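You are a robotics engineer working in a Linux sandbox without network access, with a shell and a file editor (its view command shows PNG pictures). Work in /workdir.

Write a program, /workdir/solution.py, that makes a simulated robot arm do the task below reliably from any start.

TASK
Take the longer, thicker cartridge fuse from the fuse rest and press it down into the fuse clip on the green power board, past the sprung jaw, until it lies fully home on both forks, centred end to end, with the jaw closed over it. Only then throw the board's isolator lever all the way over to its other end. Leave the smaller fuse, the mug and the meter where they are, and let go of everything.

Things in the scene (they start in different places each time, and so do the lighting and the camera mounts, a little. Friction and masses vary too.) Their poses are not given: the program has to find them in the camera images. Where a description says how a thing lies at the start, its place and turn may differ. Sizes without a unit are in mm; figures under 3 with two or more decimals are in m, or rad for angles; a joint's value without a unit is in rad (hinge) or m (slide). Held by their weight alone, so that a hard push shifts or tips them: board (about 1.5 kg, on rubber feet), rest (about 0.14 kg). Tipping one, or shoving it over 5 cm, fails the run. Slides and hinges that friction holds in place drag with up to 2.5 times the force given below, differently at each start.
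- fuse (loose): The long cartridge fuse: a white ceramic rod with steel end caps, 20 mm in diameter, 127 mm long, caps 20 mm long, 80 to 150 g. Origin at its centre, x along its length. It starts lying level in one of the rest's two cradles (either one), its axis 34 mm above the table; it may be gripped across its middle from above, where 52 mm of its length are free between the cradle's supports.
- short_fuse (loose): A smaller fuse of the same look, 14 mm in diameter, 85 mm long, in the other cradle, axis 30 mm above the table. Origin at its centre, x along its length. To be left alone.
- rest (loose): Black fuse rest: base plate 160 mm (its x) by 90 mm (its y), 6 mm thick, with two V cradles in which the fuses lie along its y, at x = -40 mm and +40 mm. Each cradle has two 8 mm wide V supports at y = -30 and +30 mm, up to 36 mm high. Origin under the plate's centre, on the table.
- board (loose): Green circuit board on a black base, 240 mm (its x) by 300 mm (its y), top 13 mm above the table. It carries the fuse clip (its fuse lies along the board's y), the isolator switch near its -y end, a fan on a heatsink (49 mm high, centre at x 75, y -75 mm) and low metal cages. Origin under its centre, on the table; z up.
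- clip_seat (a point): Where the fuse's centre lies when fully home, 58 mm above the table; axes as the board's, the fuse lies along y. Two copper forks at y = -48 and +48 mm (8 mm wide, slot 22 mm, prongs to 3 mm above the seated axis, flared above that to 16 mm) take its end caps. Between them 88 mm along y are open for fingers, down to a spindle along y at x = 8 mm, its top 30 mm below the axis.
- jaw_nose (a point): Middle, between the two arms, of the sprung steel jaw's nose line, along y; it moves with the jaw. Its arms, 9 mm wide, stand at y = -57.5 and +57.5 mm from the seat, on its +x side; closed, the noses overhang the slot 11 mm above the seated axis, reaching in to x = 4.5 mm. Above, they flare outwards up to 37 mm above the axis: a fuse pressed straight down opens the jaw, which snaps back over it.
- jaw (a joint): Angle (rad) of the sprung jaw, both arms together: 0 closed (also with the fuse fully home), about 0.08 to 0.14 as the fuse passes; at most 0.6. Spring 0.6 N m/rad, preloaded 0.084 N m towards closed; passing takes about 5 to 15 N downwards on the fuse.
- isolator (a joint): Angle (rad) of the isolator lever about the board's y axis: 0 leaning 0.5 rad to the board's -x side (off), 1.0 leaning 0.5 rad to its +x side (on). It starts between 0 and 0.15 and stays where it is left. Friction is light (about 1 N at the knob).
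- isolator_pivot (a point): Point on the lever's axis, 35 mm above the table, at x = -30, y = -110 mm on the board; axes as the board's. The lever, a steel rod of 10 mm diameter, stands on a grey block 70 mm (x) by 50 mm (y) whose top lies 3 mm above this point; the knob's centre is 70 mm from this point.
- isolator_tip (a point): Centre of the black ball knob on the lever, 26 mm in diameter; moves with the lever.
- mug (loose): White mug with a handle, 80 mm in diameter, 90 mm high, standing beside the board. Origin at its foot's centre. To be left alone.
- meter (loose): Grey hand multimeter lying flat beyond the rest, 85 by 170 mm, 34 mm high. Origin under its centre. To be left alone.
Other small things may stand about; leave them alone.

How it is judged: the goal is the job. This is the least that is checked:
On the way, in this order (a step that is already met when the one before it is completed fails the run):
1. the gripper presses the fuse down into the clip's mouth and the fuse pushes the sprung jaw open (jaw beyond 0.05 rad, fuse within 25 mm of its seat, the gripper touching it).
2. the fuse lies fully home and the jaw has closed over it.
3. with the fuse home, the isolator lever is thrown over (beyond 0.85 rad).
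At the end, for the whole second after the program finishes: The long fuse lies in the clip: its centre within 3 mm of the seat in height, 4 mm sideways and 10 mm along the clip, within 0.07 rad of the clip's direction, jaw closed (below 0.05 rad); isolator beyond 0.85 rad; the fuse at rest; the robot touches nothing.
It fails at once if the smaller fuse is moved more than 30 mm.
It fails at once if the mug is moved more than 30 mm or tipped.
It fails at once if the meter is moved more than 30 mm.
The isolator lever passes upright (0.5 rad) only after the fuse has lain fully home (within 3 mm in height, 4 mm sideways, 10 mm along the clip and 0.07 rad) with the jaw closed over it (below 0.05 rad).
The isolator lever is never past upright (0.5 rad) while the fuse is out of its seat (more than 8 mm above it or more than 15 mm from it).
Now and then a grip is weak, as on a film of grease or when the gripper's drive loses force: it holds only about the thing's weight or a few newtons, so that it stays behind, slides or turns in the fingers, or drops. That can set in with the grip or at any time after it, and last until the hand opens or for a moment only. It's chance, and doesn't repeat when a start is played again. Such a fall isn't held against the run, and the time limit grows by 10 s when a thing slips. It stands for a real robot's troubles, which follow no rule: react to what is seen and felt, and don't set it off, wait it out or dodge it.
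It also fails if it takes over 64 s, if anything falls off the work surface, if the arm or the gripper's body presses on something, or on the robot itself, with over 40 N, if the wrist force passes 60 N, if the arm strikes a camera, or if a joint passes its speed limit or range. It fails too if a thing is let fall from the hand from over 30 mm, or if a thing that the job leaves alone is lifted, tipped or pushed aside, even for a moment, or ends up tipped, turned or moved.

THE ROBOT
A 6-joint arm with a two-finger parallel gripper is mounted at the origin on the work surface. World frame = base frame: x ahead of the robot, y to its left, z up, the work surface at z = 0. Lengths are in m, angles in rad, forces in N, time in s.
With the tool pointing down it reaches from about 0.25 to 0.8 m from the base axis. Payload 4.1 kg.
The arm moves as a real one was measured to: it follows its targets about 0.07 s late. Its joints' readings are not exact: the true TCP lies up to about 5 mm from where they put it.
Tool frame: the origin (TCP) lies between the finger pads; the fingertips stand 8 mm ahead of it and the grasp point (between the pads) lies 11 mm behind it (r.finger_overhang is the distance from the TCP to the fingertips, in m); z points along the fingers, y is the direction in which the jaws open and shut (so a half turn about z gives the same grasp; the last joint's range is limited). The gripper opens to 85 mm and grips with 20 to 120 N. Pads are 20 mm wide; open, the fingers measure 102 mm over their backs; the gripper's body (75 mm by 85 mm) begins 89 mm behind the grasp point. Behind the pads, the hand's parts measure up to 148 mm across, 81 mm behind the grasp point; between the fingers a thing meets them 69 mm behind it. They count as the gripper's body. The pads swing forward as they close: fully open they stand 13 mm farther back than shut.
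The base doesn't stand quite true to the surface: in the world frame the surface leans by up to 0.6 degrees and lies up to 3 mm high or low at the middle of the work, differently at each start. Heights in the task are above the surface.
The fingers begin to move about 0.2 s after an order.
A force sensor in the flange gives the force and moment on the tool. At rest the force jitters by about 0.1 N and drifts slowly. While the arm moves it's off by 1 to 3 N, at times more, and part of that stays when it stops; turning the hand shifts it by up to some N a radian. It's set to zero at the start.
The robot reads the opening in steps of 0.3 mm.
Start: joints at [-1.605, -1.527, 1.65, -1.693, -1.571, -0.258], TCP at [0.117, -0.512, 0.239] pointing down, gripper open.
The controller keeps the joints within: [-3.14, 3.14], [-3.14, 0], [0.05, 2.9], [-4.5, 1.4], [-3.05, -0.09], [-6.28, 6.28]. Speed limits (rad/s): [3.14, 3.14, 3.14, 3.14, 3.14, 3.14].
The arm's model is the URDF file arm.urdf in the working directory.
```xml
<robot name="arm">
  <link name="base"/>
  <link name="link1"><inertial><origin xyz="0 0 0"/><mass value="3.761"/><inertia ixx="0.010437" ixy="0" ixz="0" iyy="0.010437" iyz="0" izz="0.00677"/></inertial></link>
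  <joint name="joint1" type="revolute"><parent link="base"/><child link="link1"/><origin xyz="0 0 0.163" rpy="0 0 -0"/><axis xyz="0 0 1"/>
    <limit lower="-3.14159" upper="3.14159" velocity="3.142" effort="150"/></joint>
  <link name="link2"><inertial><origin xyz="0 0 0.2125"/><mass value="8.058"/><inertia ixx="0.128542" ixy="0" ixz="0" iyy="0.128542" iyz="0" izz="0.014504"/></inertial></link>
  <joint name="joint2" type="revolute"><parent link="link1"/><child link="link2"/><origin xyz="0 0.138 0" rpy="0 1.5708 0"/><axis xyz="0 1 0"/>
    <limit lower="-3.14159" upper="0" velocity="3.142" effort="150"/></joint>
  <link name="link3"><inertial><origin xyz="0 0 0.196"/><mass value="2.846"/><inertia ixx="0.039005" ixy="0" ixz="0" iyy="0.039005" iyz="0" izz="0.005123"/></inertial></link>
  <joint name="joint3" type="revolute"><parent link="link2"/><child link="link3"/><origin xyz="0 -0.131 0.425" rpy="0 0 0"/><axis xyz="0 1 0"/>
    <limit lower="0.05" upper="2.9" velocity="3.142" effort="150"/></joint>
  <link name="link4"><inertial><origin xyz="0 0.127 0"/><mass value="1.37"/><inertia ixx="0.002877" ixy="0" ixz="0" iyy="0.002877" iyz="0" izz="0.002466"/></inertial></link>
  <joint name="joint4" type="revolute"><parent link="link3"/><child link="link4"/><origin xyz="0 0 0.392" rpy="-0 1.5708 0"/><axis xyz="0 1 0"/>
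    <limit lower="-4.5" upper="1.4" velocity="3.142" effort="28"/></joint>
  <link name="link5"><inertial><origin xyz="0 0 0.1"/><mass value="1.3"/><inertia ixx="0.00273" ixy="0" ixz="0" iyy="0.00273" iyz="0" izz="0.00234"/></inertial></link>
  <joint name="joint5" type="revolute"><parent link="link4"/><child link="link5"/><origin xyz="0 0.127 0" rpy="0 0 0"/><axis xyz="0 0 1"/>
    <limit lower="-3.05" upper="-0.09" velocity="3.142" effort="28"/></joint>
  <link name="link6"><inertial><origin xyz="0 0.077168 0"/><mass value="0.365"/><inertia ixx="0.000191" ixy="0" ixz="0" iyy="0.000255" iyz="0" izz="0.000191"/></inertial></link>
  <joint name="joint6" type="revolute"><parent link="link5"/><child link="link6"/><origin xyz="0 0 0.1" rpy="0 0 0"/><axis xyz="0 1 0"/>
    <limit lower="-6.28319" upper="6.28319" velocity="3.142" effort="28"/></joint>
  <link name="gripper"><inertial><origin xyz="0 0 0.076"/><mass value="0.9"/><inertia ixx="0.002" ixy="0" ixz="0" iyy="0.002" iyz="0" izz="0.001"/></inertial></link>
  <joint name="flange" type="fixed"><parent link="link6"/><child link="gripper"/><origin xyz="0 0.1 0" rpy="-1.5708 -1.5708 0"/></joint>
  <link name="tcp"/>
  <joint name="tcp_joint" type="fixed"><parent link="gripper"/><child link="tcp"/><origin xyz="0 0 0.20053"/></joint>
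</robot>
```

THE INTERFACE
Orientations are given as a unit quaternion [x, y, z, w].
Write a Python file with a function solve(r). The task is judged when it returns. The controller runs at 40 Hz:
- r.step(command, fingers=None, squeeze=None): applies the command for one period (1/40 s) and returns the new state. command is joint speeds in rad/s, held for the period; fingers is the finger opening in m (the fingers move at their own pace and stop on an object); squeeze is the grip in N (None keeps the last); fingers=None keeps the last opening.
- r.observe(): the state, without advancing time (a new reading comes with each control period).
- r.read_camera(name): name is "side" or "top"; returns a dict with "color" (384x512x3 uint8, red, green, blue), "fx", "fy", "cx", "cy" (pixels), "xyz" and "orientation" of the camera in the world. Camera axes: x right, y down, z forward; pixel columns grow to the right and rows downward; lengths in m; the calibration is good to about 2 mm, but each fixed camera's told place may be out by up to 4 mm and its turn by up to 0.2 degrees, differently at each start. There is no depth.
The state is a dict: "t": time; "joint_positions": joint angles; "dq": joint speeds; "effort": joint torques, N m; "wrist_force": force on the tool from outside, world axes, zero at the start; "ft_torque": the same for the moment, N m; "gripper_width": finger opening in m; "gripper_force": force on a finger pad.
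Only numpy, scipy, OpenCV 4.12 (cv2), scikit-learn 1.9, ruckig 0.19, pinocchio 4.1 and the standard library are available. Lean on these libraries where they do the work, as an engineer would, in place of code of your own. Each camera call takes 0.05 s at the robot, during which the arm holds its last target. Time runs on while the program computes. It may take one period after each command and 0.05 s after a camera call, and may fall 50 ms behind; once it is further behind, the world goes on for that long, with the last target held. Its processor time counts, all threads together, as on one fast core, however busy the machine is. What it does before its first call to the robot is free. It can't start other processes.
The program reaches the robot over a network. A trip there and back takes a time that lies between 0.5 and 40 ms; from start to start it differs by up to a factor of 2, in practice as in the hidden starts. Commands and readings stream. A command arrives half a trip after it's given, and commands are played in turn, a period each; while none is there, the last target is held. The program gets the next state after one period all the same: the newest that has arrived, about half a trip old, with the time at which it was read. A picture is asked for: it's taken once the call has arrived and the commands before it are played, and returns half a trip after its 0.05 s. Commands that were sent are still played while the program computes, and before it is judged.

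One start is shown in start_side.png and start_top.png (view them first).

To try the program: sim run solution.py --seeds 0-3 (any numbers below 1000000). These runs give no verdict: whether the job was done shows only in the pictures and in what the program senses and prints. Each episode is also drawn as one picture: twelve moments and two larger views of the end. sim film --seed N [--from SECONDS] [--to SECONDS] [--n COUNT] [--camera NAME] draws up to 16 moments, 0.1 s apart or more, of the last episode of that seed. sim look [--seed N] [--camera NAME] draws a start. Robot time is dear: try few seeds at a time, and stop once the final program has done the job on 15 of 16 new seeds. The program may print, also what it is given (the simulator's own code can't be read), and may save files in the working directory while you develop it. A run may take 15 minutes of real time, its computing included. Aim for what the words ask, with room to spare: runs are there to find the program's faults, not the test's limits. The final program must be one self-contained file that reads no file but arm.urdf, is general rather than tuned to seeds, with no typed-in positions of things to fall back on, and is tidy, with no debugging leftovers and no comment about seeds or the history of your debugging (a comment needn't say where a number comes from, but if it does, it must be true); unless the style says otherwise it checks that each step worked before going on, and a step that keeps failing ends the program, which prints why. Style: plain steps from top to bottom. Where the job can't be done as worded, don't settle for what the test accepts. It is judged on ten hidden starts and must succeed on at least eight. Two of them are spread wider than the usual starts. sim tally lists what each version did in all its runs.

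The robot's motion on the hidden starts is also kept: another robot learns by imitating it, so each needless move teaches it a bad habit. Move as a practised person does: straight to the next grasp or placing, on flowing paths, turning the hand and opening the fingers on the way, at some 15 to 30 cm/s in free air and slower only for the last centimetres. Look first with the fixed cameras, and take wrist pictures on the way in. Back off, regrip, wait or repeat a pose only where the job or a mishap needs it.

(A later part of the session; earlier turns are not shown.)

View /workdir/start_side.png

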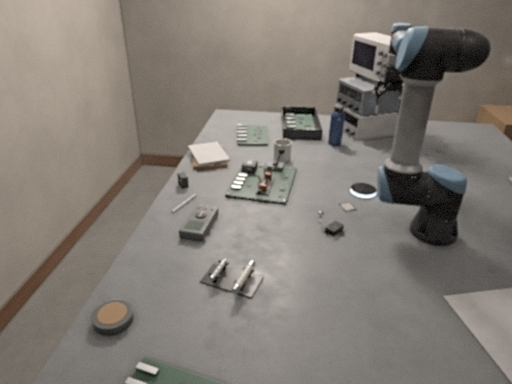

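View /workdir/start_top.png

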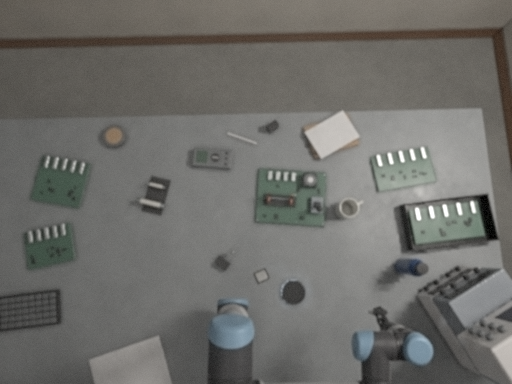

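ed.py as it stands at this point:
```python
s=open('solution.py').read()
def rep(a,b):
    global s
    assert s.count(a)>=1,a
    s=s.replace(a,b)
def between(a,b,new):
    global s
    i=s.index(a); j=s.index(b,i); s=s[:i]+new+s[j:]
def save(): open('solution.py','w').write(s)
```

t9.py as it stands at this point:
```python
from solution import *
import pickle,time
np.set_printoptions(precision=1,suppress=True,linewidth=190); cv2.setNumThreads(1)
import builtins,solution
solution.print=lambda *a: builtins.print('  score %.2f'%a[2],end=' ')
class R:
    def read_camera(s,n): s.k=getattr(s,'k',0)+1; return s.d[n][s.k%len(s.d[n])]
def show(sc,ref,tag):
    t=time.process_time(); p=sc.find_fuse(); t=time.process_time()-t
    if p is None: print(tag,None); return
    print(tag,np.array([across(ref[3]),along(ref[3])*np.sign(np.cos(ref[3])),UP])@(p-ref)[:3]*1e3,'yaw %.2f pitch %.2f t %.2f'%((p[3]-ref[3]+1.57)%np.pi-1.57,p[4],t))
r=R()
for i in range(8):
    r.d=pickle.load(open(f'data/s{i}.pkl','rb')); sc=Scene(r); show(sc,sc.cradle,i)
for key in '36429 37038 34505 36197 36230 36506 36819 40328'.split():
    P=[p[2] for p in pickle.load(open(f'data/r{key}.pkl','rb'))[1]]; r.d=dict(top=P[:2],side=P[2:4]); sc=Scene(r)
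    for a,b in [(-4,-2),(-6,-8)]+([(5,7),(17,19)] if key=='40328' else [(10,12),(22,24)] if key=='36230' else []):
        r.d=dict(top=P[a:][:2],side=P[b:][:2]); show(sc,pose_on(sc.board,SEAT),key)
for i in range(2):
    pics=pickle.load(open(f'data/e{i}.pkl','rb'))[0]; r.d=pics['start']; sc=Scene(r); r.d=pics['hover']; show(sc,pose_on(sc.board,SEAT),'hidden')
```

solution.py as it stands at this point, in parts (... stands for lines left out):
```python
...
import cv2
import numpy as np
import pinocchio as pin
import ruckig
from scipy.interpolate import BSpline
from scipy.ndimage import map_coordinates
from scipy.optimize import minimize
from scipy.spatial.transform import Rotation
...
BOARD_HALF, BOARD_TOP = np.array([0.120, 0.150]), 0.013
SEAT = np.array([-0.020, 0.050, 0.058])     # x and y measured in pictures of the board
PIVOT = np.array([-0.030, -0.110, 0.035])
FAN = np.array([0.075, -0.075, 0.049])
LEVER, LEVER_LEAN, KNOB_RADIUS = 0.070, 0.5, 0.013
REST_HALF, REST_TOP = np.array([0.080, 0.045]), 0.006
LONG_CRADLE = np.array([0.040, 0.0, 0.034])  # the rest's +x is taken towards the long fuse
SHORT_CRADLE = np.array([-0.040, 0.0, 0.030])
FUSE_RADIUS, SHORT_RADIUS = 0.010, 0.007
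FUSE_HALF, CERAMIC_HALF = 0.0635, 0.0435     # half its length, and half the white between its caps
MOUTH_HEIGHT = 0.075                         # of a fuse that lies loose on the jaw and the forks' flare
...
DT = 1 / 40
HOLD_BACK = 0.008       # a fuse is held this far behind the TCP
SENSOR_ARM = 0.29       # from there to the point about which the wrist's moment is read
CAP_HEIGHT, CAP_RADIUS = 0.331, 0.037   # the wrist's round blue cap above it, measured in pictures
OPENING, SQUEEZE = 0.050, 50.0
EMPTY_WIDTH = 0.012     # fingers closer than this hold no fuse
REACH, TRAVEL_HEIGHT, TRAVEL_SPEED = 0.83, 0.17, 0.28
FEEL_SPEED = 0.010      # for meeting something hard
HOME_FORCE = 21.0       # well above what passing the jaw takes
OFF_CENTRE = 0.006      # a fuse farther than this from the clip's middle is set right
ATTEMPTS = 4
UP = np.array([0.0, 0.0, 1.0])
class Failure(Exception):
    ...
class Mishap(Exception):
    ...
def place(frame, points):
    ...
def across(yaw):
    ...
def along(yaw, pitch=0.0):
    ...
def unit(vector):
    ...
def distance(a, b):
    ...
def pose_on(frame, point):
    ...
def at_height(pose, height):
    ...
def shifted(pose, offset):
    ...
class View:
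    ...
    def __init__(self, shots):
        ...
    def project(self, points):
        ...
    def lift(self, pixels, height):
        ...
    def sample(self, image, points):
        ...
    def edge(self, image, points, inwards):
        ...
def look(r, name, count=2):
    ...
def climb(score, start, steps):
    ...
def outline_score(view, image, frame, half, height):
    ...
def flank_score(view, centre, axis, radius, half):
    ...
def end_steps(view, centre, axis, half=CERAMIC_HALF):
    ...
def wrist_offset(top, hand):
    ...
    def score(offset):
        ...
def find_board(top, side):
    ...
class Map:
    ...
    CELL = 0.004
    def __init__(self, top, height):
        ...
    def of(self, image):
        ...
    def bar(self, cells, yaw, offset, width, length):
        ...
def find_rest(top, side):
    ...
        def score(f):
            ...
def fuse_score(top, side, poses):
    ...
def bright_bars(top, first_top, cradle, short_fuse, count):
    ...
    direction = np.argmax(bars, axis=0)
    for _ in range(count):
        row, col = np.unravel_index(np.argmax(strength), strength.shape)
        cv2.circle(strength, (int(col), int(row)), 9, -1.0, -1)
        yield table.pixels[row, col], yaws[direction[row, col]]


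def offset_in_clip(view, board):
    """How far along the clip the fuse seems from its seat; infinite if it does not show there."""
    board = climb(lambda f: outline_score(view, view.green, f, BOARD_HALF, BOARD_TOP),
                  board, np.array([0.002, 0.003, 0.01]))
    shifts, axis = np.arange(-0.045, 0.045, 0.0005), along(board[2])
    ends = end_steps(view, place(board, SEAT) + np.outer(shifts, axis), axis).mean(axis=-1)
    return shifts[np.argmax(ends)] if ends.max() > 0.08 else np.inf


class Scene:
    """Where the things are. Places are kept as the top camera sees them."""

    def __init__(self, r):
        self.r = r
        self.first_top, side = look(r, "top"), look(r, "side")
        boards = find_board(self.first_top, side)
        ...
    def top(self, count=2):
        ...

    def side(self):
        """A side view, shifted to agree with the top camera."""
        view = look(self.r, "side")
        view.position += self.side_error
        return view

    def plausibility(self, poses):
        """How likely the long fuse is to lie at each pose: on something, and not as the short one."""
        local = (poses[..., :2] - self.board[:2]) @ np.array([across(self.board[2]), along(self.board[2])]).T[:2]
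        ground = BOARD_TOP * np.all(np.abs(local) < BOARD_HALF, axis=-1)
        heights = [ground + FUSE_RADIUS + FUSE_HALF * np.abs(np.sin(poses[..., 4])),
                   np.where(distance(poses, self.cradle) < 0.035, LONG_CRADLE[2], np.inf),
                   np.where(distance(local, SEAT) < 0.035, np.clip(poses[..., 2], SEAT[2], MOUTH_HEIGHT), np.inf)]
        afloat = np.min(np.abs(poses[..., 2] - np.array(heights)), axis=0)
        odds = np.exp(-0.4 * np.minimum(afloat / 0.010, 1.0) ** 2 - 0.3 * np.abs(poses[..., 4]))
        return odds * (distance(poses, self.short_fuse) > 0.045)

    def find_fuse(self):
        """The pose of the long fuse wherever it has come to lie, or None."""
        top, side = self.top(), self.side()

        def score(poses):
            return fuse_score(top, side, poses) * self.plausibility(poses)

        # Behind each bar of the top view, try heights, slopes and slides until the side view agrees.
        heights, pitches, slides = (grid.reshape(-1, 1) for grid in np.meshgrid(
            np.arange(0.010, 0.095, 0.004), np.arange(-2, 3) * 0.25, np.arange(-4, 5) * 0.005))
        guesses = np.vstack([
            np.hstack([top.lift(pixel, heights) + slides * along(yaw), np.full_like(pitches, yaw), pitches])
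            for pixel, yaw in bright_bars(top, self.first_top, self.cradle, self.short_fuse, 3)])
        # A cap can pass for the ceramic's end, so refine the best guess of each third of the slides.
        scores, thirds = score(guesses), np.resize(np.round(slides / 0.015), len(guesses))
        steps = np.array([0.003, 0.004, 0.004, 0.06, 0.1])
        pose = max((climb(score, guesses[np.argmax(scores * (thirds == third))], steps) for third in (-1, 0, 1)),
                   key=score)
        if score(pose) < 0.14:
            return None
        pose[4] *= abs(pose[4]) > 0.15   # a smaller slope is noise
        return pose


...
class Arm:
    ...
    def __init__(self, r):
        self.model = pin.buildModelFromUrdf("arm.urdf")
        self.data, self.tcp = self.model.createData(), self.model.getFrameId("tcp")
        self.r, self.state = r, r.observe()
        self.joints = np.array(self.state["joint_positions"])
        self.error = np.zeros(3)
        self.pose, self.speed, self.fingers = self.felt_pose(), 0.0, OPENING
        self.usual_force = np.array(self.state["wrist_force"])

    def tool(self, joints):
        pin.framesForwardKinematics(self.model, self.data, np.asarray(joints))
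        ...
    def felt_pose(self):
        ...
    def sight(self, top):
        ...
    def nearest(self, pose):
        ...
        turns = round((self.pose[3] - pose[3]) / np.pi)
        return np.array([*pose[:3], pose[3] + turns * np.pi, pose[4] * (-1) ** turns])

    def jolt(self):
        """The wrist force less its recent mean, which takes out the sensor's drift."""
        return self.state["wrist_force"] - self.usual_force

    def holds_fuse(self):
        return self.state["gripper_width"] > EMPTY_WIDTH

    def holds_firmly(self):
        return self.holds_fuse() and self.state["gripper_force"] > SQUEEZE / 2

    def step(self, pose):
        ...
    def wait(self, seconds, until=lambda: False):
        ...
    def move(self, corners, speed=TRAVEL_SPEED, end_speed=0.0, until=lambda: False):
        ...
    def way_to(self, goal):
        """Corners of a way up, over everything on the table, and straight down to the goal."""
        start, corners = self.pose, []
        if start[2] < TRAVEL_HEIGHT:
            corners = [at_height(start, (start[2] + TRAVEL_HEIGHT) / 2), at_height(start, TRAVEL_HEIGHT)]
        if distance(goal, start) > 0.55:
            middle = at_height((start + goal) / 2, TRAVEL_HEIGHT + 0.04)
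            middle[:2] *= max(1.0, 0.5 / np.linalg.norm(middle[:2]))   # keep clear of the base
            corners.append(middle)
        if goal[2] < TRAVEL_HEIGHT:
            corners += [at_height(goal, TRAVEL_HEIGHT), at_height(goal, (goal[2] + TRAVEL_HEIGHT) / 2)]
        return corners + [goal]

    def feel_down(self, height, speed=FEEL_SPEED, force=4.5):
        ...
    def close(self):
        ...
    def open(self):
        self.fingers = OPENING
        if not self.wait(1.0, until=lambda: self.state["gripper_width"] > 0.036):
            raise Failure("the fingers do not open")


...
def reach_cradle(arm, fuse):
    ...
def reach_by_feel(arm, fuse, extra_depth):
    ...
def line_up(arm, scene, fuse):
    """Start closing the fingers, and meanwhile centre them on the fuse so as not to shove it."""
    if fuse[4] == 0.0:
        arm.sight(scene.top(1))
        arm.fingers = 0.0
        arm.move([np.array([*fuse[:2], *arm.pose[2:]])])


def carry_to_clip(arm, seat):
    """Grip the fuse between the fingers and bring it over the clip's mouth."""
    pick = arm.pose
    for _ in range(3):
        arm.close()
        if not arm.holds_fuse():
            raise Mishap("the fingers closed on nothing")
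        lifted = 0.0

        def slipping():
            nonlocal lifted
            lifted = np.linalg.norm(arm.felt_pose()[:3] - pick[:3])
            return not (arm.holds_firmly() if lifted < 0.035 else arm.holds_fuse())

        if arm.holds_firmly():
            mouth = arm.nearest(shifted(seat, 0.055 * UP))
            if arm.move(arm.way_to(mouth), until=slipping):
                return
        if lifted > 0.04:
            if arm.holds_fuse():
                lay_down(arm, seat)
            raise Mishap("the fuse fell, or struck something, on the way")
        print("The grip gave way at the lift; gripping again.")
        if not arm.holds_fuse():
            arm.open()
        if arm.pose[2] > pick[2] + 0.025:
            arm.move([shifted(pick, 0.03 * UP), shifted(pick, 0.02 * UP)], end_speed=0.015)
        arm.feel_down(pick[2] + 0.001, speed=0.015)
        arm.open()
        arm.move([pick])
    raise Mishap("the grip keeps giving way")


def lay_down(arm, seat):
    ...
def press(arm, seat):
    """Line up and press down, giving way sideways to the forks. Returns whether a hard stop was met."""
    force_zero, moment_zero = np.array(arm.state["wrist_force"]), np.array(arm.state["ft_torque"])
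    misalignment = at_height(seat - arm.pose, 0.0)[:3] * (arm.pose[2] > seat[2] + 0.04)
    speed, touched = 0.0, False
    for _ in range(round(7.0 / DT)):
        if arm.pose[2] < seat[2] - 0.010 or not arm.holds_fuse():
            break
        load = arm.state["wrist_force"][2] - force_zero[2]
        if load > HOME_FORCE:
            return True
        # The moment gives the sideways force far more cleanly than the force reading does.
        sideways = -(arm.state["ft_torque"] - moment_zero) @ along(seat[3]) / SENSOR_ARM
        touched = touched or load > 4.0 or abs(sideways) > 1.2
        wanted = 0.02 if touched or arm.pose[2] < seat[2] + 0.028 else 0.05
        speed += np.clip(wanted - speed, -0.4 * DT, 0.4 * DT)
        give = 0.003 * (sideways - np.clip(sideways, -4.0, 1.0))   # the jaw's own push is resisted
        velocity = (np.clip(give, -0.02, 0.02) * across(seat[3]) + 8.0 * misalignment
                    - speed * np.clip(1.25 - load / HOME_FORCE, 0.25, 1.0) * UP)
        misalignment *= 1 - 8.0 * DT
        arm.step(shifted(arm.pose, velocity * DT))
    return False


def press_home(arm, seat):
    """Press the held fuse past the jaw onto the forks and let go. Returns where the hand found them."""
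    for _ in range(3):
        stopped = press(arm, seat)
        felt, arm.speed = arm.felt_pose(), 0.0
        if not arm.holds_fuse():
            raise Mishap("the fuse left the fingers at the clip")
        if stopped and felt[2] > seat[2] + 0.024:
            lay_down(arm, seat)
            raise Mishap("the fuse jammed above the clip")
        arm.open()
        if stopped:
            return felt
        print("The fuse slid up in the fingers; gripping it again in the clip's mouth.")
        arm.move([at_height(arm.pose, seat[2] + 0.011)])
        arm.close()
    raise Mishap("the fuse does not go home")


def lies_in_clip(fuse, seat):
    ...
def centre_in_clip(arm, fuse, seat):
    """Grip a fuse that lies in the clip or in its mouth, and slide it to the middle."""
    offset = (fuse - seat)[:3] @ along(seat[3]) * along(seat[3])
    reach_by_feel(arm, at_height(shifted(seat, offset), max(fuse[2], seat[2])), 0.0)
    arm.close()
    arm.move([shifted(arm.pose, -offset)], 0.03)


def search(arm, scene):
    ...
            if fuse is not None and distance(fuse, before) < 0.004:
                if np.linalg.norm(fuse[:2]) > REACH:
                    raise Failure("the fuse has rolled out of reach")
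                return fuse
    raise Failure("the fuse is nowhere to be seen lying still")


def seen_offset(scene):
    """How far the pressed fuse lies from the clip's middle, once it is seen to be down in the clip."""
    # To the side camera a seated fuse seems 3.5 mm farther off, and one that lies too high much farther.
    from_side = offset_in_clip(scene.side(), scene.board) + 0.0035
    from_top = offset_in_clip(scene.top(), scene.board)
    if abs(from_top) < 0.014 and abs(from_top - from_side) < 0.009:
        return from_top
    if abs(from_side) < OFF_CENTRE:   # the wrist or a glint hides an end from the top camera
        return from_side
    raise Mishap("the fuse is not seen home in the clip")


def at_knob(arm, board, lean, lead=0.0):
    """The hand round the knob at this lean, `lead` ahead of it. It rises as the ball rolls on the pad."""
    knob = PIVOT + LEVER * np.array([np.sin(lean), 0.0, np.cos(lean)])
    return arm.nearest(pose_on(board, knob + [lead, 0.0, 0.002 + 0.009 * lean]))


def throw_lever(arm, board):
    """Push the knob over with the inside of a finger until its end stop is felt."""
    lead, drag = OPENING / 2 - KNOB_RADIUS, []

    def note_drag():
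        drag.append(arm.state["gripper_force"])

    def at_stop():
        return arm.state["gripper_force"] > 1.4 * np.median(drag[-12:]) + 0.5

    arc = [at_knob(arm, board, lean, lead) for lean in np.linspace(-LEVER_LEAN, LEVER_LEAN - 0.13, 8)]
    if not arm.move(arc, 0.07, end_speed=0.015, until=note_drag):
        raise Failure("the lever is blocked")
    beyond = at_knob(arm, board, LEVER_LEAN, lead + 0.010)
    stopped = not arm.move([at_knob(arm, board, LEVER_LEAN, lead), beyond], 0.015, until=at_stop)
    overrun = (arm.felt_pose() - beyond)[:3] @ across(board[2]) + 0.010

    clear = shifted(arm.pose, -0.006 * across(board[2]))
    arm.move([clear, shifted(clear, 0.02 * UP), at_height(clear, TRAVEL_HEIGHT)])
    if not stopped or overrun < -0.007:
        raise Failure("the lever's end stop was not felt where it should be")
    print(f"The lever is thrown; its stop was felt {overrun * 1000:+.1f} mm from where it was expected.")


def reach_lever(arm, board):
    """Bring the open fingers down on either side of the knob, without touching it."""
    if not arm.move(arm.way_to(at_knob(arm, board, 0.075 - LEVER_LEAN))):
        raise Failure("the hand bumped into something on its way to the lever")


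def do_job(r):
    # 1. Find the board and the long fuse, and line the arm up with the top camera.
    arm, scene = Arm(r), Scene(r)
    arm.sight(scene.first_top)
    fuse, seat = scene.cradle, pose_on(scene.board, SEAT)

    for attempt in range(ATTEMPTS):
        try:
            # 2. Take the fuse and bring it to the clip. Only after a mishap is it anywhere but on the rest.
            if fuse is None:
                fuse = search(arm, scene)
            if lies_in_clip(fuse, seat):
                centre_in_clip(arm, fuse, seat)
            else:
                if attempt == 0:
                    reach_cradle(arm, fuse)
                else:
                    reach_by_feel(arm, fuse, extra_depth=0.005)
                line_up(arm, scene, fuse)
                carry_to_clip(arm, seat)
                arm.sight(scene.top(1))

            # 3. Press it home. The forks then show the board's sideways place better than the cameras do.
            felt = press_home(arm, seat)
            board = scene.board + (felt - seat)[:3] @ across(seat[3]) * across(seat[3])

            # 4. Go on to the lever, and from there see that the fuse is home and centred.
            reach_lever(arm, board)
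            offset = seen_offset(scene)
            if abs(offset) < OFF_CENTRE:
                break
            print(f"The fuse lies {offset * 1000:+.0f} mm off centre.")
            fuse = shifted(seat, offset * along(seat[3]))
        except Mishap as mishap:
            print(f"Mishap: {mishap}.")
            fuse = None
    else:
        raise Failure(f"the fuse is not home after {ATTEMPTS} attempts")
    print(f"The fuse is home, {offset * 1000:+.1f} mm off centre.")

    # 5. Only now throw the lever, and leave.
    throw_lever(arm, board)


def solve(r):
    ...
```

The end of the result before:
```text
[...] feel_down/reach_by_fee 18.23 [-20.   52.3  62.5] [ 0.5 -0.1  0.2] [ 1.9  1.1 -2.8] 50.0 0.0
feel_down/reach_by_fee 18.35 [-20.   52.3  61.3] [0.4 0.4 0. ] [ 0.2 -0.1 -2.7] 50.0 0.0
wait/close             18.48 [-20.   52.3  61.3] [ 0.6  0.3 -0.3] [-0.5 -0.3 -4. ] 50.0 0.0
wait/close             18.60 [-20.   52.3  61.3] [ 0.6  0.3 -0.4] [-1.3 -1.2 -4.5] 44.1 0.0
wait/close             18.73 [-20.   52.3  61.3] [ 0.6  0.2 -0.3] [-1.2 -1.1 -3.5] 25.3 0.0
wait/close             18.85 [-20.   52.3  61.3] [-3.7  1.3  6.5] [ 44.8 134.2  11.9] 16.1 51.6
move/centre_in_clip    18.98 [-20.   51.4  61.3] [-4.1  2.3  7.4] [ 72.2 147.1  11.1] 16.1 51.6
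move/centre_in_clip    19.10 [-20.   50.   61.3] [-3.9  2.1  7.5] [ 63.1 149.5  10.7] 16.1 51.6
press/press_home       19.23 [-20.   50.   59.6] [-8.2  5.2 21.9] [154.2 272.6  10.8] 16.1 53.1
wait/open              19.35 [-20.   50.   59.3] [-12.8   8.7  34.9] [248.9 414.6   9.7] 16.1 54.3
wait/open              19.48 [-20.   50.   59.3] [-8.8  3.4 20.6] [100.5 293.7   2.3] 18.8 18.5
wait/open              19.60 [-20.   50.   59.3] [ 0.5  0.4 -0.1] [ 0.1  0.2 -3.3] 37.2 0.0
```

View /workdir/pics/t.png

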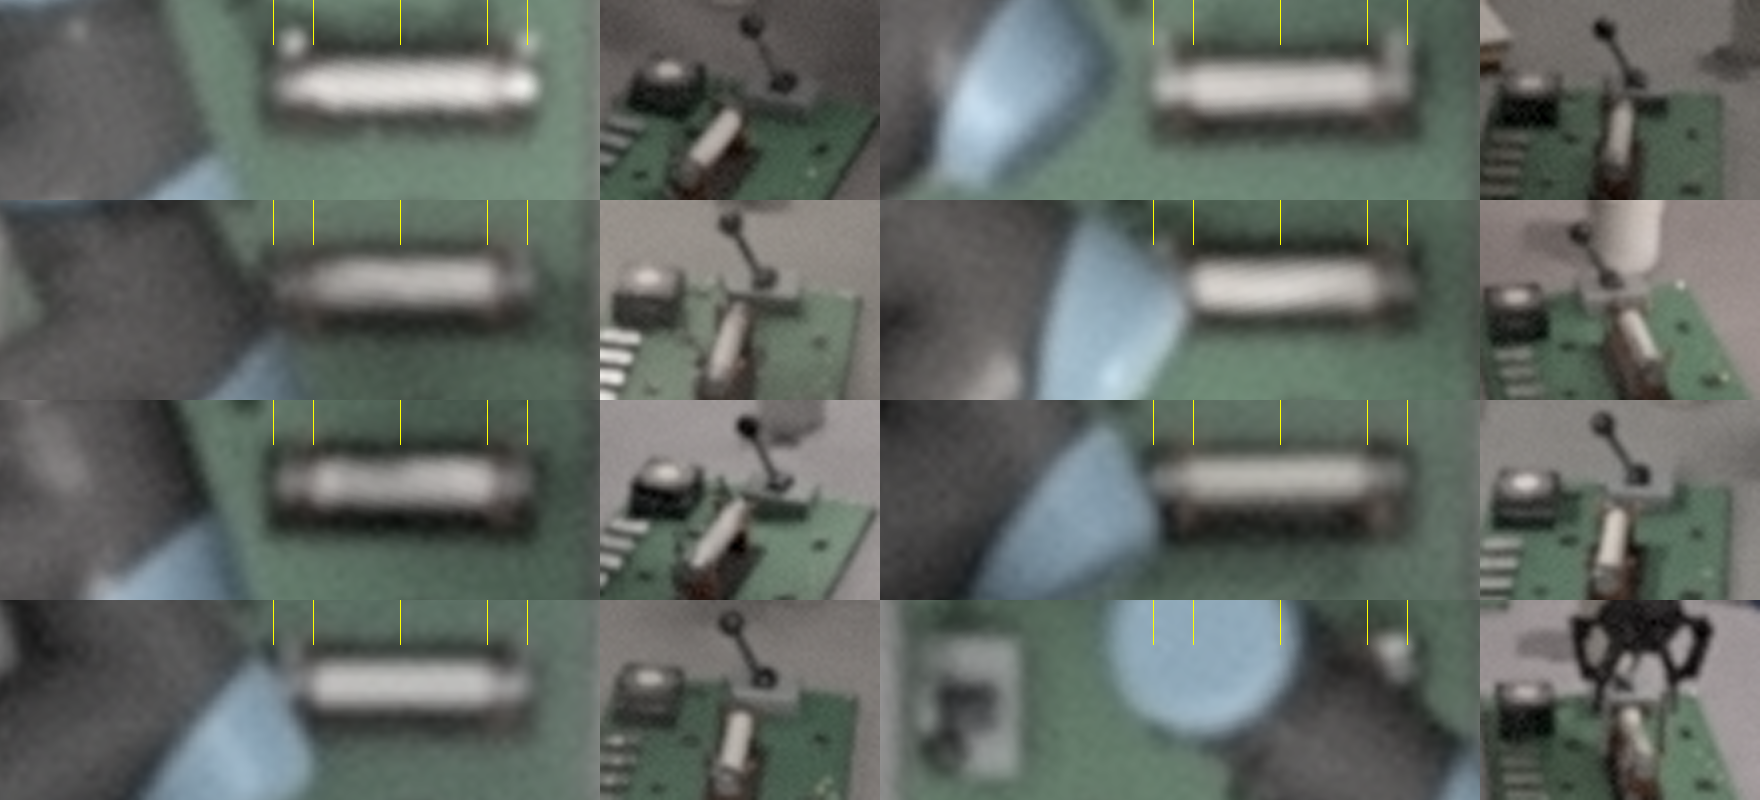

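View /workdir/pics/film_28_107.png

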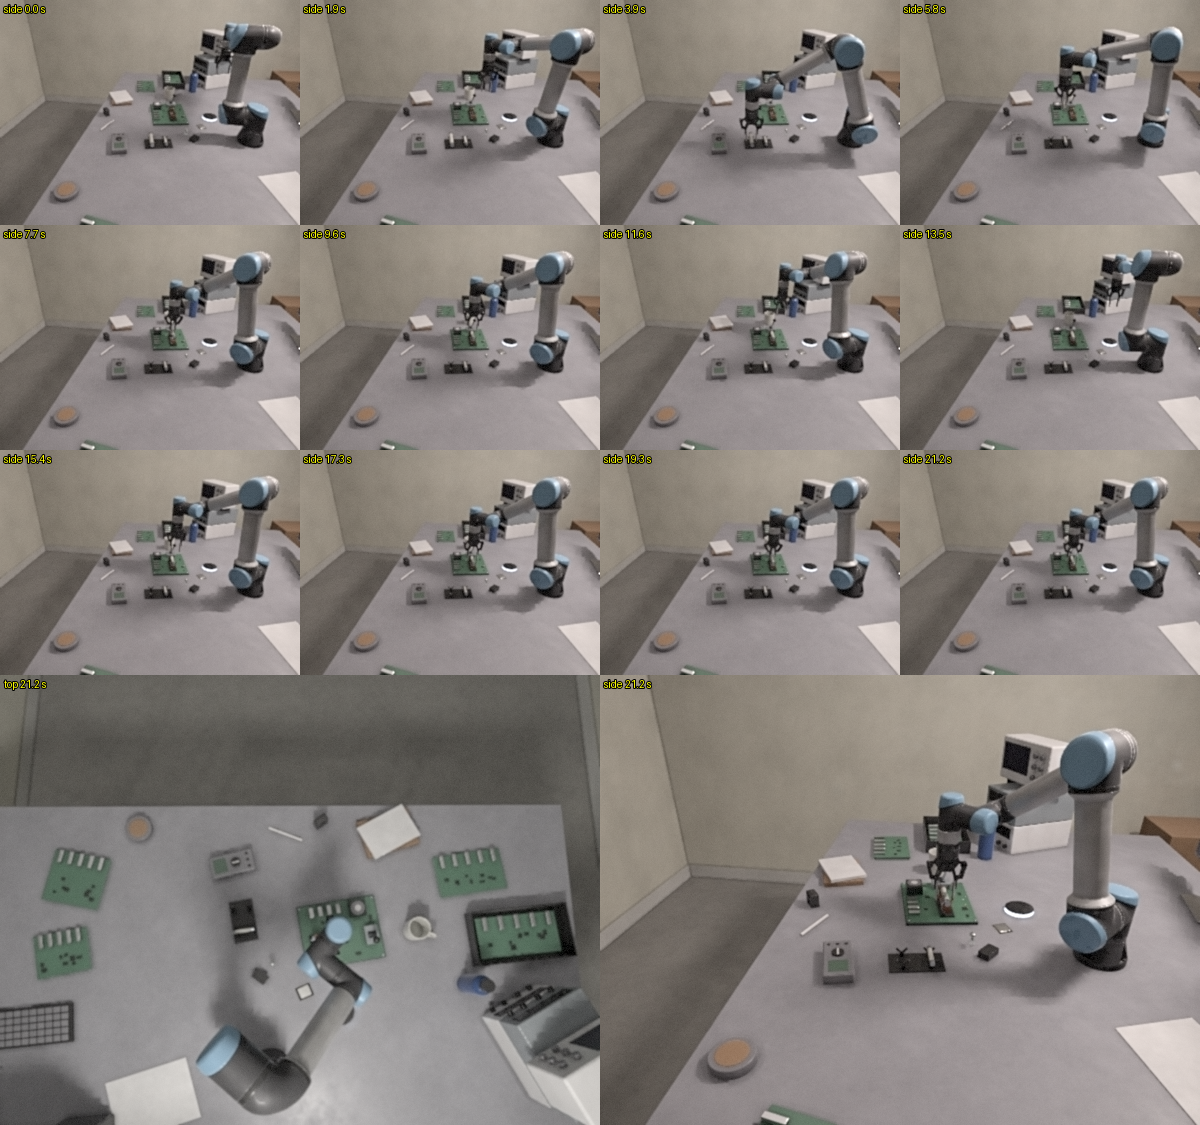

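```bash
cd /workdir; cat > t11.py <<'E'
from solution import *
import pickle,solution,glob
np.set_printoptions(precision=2,suppress=True,linewidth=190)
class R:
    def read_camera(s,n): s.k=getattr(s,'k',0)+1; return s.d[n][s.k%len(s.d[n])]
r=R(); rows=[]
for f in sorted(glob.glob('data/r*.pkl')):
    log,pics=pickle.load(open(f,'rb')); P=[p[2] for p in pics]; r.d=dict(top=P[:2],side=P[2:4]); sc=Scene(r)
    for k in range(4,len(pics)-6):
        if [p[0] for p in pics[k:k+4]]==['side','side','top','top'] and pics[k][1]==pics[k+3][1] and pics[k-1][1]!=pics[k][1]:
            r.d=dict(side=P[k:k+2],top=P[k+2:k+4]); T,S=sc.top(),sc.side()
            b=[climb(lambda f: outline_score(v, v.green, f, BOARD_HALF, BOARD_TOP),sc.board, np.array([0.002, 0.003, 0.01])) for v in (T,S)]
            seat=pose_on(sc.board,SEAT); G=np.array([[shifted(seat,y*along(seat[3])+z*UP) for y in np.arange(-.03,.0301,.001)] for z in (0,.008,.016)]); s=fuse_score(T,S,G)
            print(f[6:11],k,'top %.1f side %.1f'%(offset_in_clip(T,sc.board)*1e3,offset_in_clip(S,sc.board)*1e3+3.5),'refit',(b[0]-sc.board)*1e3,(b[1]-sc.board)*1e3,'joint',s.argmax(1)-30,s.max(1))
            if f[6:11]=='36316':
                for v in (T,S):
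                    o=v.project(seat[:3]).round().astype(int)-30; im=cv2.cvtColor(cv2.resize(np.clip(v.grey[o[1]:o[1]+60,o[0]:o[0]+60]*140,0,255).astype('u1'),None,fx=10,fy=10,interpolation=cv2.INTER_CUBIC),cv2.COLOR_GRAY2BGR)
                    ax=along(seat[3]); fr=np.cross(unit(np.cross(ax,v.position-seat[:3])),ax)
                    for h in (-.0435,.0435): cv2.circle(im,tuple(((v.project(seat[:3]+.002*UP+h*ax+.009*fr)-o+.5)*10).round().astype(int).tolist()),3,(0,255,0),-1)
                    rows.append(im)
cv2.imwrite('pics/t.png',np.hstack(rows))
E
python t11.py
```

View /workdir/pics/t.png

```text
34505 6 top -2.0 side 0.0 refit [ 0.6  -0.77  4.16] [-0.15 -0.19 -0.28] joint [-1 16 -1] [0.34 0.23 0.14]
35203 6 top 1.0 side 2.0 refit [-0.09 -0.59  1.47] [-0.08  0.16  3.39] joint [  0  19 -23] [0.33 0.16 0.15]
35519 6 top 21.5 side -1.0 refit [0.94 0.07 9.3 ] [ 0.15 -0.57 -2.14] joint [ 1 22 26] [0.28 0.2  0.15]
36197 6 top 4.0 side 4.5 refit [ 0.05 -0.41  2.5 ] [ 0.07 -0.1  -1.72] joint [ 4 10  2] [0.43 0.22 0.12]
36230 6 top -9.5 side -8.5 refit [ 0.5  -0.21  5.07] [-0.18  0.44 -2.36] joint [-9  9 13] [0.33 0.29 0.21]
36230 18 top -14.5 side -20.0 refit [ 0.45 -0.68  0.06] [-0.15  0.35 -1.87] joint [-20 -17 -19] [0.17 0.15 0.19]
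36230 31 top 4.5 side 5.0 refit [-1.96 -0.31 -8.02] [-1.6   0.04 -7.31] joint [  5   7 -15] [0.28 0.2  0.15]
36263 6 top 1.0 side 0.5 refit [ 0.87  0.16 11.86] [0.21 0.14 2.23] joint [ 1  4 18] [0.34 0.25 0.17]
36316 6 top 21.0 side -41.5 refit [0.46 0.58 2.49] [-0.03 -0.6  -8.41] joint [ 3  5 27] [0.2  0.21 0.18]
36429 15 top 1.0 side 0.5 refit [-0.31 -0.47  7.48] [ 0.15 -0.   11.66] joint [ 0 17  0] [0.37 0.18 0.11]
36506 6 top 4.0 side -2.0 refit [0.48 0.5  8.17] [ 0.37 -0.12 22.6 ] joint [  3 -17   3] [0.22 0.12 0.07]
36630 6 top -2.0 side -1.5 refit [1.01 0.01 7.69] [0.28 0.25 6.56] joint [-3 11 17] [0.35 0.31 0.21]
36810 6 top 2.5 side 4.0 refit [ 0.49  0.26 -2.36] [ 1.18  0.53 -6.17] joint [  3   7 -14] [0.28 0.22 0.13]
36819 6 top 3.0 side 4.0 refit [-0.57  0.65 -0.58] [-0.16 -0.55 -8.24] joint [ 3 21  4] [0.33 0.26 0.14]
37038 15 top -17.5 side 0.5 refit [ 0.01 -0.47  4.19] [ 0.14 -0.13  7.72] joint [1 0 2] [0.41 0.17 0.11]
38965 6 top 22.5 side 1.0 refit [ 0.74 -0.67 11.66] [0.3  0.27 8.96] joint [1 0 0] [0.42 0.19 0.11]
39548 6 top 1.0 side 8.0 refit [ 0.21 -0.81  1.74] [-0.09 -0.19  7.18] joint [  5 -13  -3] [0.24 0.16 0.12]
40328 13 top -20.0 side -21.5 refit [ 1.69  0.68 12.97] [ 0.3  -0.83  3.67] joint [-21 -13   5] [0.16 0.13 0.11]
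40328 26 top -20.5 side -0.5 refit [0.21 0.64 6.83] [-0.08 -0.09  0.66] joint [-1  6 -2] [0.27 0.16 0.1 ]
```

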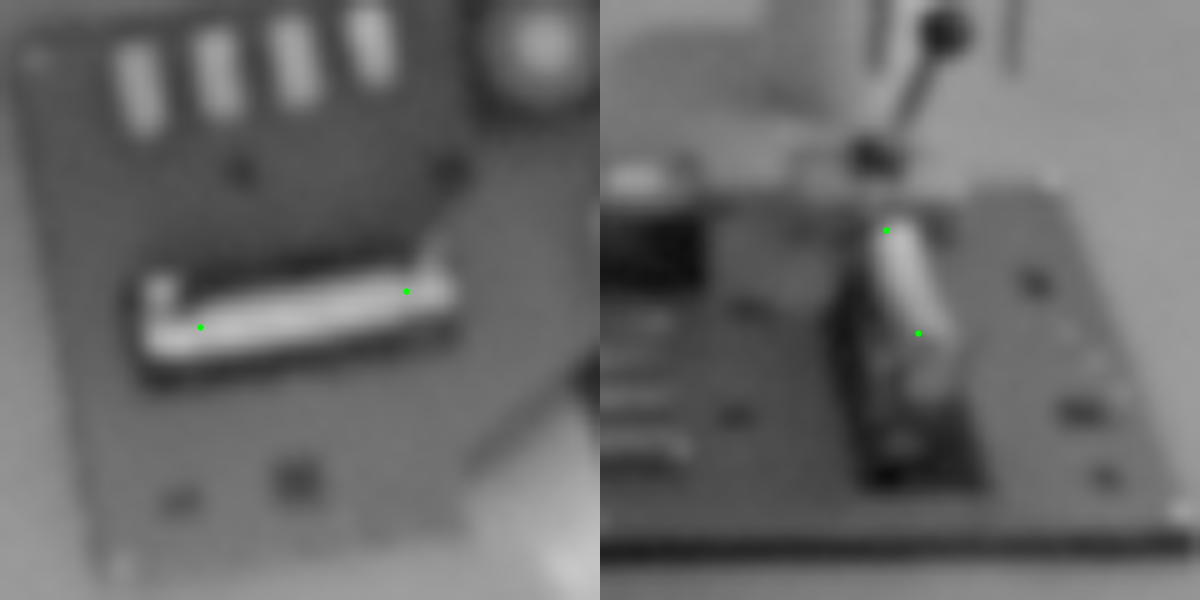

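```bash
cd /workdir; python - <<'E'
from ed import *
between("def offset_in_clip","class Scene","")
between("def seen_offset","def at_knob","")
between("    def plausibility","    def find_fuse",'''    def offset_in_clip(self):
        """How far along the clip the fuse lies from its seat, or None if it is not seen down in the clip."""
        seat, shifts = pose_on(self.board, SEAT), np.arange(-0.030, 0.030, 0.0005)
        poses = np.array([[shifted(seat, shift * along(seat[3]) + rise * UP) for shift in shifts]
                          for rise in (0.0, 0.008, 0.016)])
        scores = fuse_score(self.top(), self.side(), poses)
        return shifts[np.argmax(scores[0])] if scores[0].max() > max(0.12, 0.8 * scores.max()) else None

    def plausibility(self, poses):
        """How likely the long fuse is to lie at each pose: on something, and not as the short one."""
        on_board = place([0, 0, -self.board[2]], poses[..., :3] - [*self.board[:2], 0.0])[..., :2]
        ground = BOARD_TOP * np.all(np.abs(on_board) < BOARD_HALF, axis=-1)
        height = poses[..., 2]
        resting = [ground + FUSE_RADIUS + FUSE_HALF * np.abs(np.sin(poses[..., 4])),
                   np.where(distance(poses, self.cradle) < 0.035, LONG_CRADLE[2], np.inf),
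                   np.where(distance(on_board, SEAT) < 0.035, np.clip(height, SEAT[2], MOUTH_HEIGHT), np.inf)]
        afloat = np.min(np.abs(height - np.array(resting)), axis=0)
        odds = np.exp(-0.4 * np.minimum(afloat / 0.010, 1.0) ** 2 - 0.3 * np.abs(poses[..., 4]))
        return odds * (distance(poses, self.short_fuse) > 0.045)

''')
between("        pose = max((climb(","        if score(pose) <",'''        starts = [guesses[np.argmax(scores * (thirds == third))] for third in (-1, 0, 1)]
        pose = max((climb(score, start, steps) for start in starts), key=score)
''')
between("            offset = seen_offset(scene)","            if abs(offset) < OFF",'''            offset = scene.offset_in_clip()
            if offset is None or abs(offset) > 0.014:
                raise Mishap("the fuse is not seen home in the clip")
''')
rep('''            raise Failure("the fingers do not open")
''','''            raise Failure("the fingers do not open")
        self.usual_force = np.array(self.state["wrist_force"])
''')
rep('''        self.usual_force = np.array(self.state["wrist_force"])

    def tool''','''        self.usual_force = np.array(self.state["wrist_force"])
        self.free_state = self.state

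    def tool''')
rep('''    def holds_fuse(self):''','''    def tare(self):
        """Keep the readings of a hand that presses on nothing."""
        self.free_state = self.state

    def holds_fuse(self):''')
rep('''force_zero, moment_zero = np.array(arm.state["wrist_force"]), np.array(arm.state["ft_torque"])''','''force_zero, moment_zero = arm.free_state["wrist_force"], arm.free_state["ft_torque"]''')
rep("                arm.sight(scene.top(1))\n\n","                arm.sight(scene.top(1))\n                arm.tare()\n\n")
rep("    arm.close()\n    arm.move([shifted(arm.pose, -offset)], 0.03)","    arm.tare()\n    arm.close()\n    arm.move([shifted(arm.pose, -offset)], 0.03)")
rep("max(fuse[2], seat[2])), 0.0)","max(fuse[2], seat[2]) + 0.003), 0.0)")
rep('''        if goal[2] < TRAVEL_HEIGHT:
            corners += [at_height(goal, TRAVEL_HEIGHT), at_height(goal, (goal[2] + TRAVEL_HEIGHT) / 2)]
        return corners + [goal]''','''        over = at_height(goal, max(goal[2], TRAVEL_HEIGHT))
        return corners + [over, (over + goal) / 2, goal]''')
# put the lever steps in the order in which they are done
i=s.index("def reach_lever") if 0 else None
import ed
t=ed.s; i=t.index("def reach_lever"); j=t.index("def do_job"); blk=t[i:j]; t=t[:i]+t[j:]; t=t.replace("def throw_lever",blk+"def throw_lever"); ed.s=t
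save()
E
cat > t12.py <<'E'
from solution import *
import pickle,glob,time
class R:
    def read_camera(s,n): s.k=getattr(s,'k',0)+1; return s.d[n][s.k%len(s.d[n])]
r=R()
for f in sorted(glob.glob('data/r*.pkl')):
    log,pics=pickle.load(open(f,'rb')); P=[p[2] for p in pics]; r.d=dict(top=P[:2],side=P[2:4]); sc=Scene(r); e=sc.offset_in_clip(); o=[]
    for k in range(4,len(pics)-6):
        n=[p[0] for p in pics[k:k+4]]
        if n in(['side','side','top','top'],['top','top','side','side']) and pics[k][1]==pics[k+3][1] and pics[k-1][1]!=pics[k][1]:
            r.d={n[0]:P[k:k+2],n[2]:P[k+2:k+4]}; t=time.process_time(); x=sc.offset_in_clip(); o.append((k,n[0],x if x is None else round(x*1e3,1)))
    print(f[6:11],'empty',e,o,round(time.process_time()-t,2))
E
python t12.py; python t9.py | tail -22; awk 'length>112' solution.py
```

```text
34505 empty None [(6, 'side', np.float64(-0.5))] 0.05
35203 empty None [(6, 'side', np.float64(0.5))] 0.03
35519 empty None [(6, 'side', np.float64(1.5))] 0.03
36197 empty None [(6, 'side', np.float64(3.5))] 0.03
36230 empty None [(6, 'side', np.float64(-8.5)), (10, 'top', np.float64(-9.0)), (18, 'side', np.float64(-20.0)), (22, 'top', np.float64(-19.5)), (31, 'side', np.float64(5.0))] 0.03
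36263 empty None [(6, 'side', np.float64(1.0))] 0.05
36316 empty None [(6, 'side', np.float64(3.0)), (10, 'top', np.float64(2.0))] 0.04
36429 empty None [(5, 'top', None), (15, 'side', np.float64(0.0))] 0.04
36506 empty None [(6, 'side', np.float64(3.5))] 0.05
36630 empty None [(6, 'side', np.float64(-3.0))] 0.05
36810 empty None [(6, 'side', np.float64(2.5))] 0.04
36819 empty None [(6, 'side', np.float64(2.5))] 0.05
37038 empty None [(5, 'top', None), (15, 'side', np.float64(1.5))] 0.04
38965 empty None [(6, 'side', np.float64(1.0))] 0.05
39548 empty None [(6, 'side', np.float64(5.5))] 0.05
40328 empty None [(5, 'top', np.float64(-2.0)), (13, 'side', np.float64(-21.5)), (17, 'top', np.float64(-20.5)), (26, 'side', np.float64(-1.5))] 0.05
36429 [-1.5 -0.9 -0.2] yaw -0.01 pitch 0.00 t 1.17
36429 [-1.8 -1.  -0.7] yaw -0.00 pitch 0.00 t 0.98
37038 [-2.3  1.9  1.7] yaw -0.03 pitch 0.00 t 1.36
37038 [-2.3  2.   1.8] yaw -0.02 pitch 0.00 t 0.97
34505 [ 1.  -1.  -0.1] yaw -0.02 pitch 0.00 t 0.54
34505 [ 0.8 -1.1 -0.5] yaw -0.02 pitch 0.00 t 0.49
36197 [-0.1  3.1  0.4] yaw -0.02 pitch 0.00 t 0.57
36197 [-0.1  3.7 -0.1] yaw -0.02 pitch 0.00 t 0.61
36230 [-1.8  6.6  1.8] yaw 0.01 pitch -0.00 t 1.02
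36230 [-1.6  4.3  0.2] yaw 0.00 pitch -0.00 t 0.80
36230 [-0.2 -8.2 -0.3] yaw -0.03 pitch -0.00 t 0.70
36230 [  3.8 -18.5   1.7] yaw -0.18 pitch 0.00 t 0.63
36506 [-3.1  2.6  1.6] yaw -0.01 pitch 0.00 t 0.56
36506 [-2.3  2.4  1.1] yaw -0.03 pitch 0.00 t 0.69
36819 [-1.9  3.5  0.4] yaw 0.04 pitch -0.00 t 0.62
36819 [-2.3  5.4  1.1] yaw 0.03 pitch -0.00 t 0.65
40328 [-1.9 -1.6 -0.5] yaw -0.04 pitch -0.00 t 0.72
40328 [-2.5 -1.5 -0.2] yaw -0.01 pitch -0.00 t 0.70
40328 [-3.8 15.7 14.2] yaw -0.05 pitch 0.00 t 0.56
40328 [  0.1 -19.5   5.8] yaw -0.29 pitch 0.41 t 0.59
hidden None
hidden None
```

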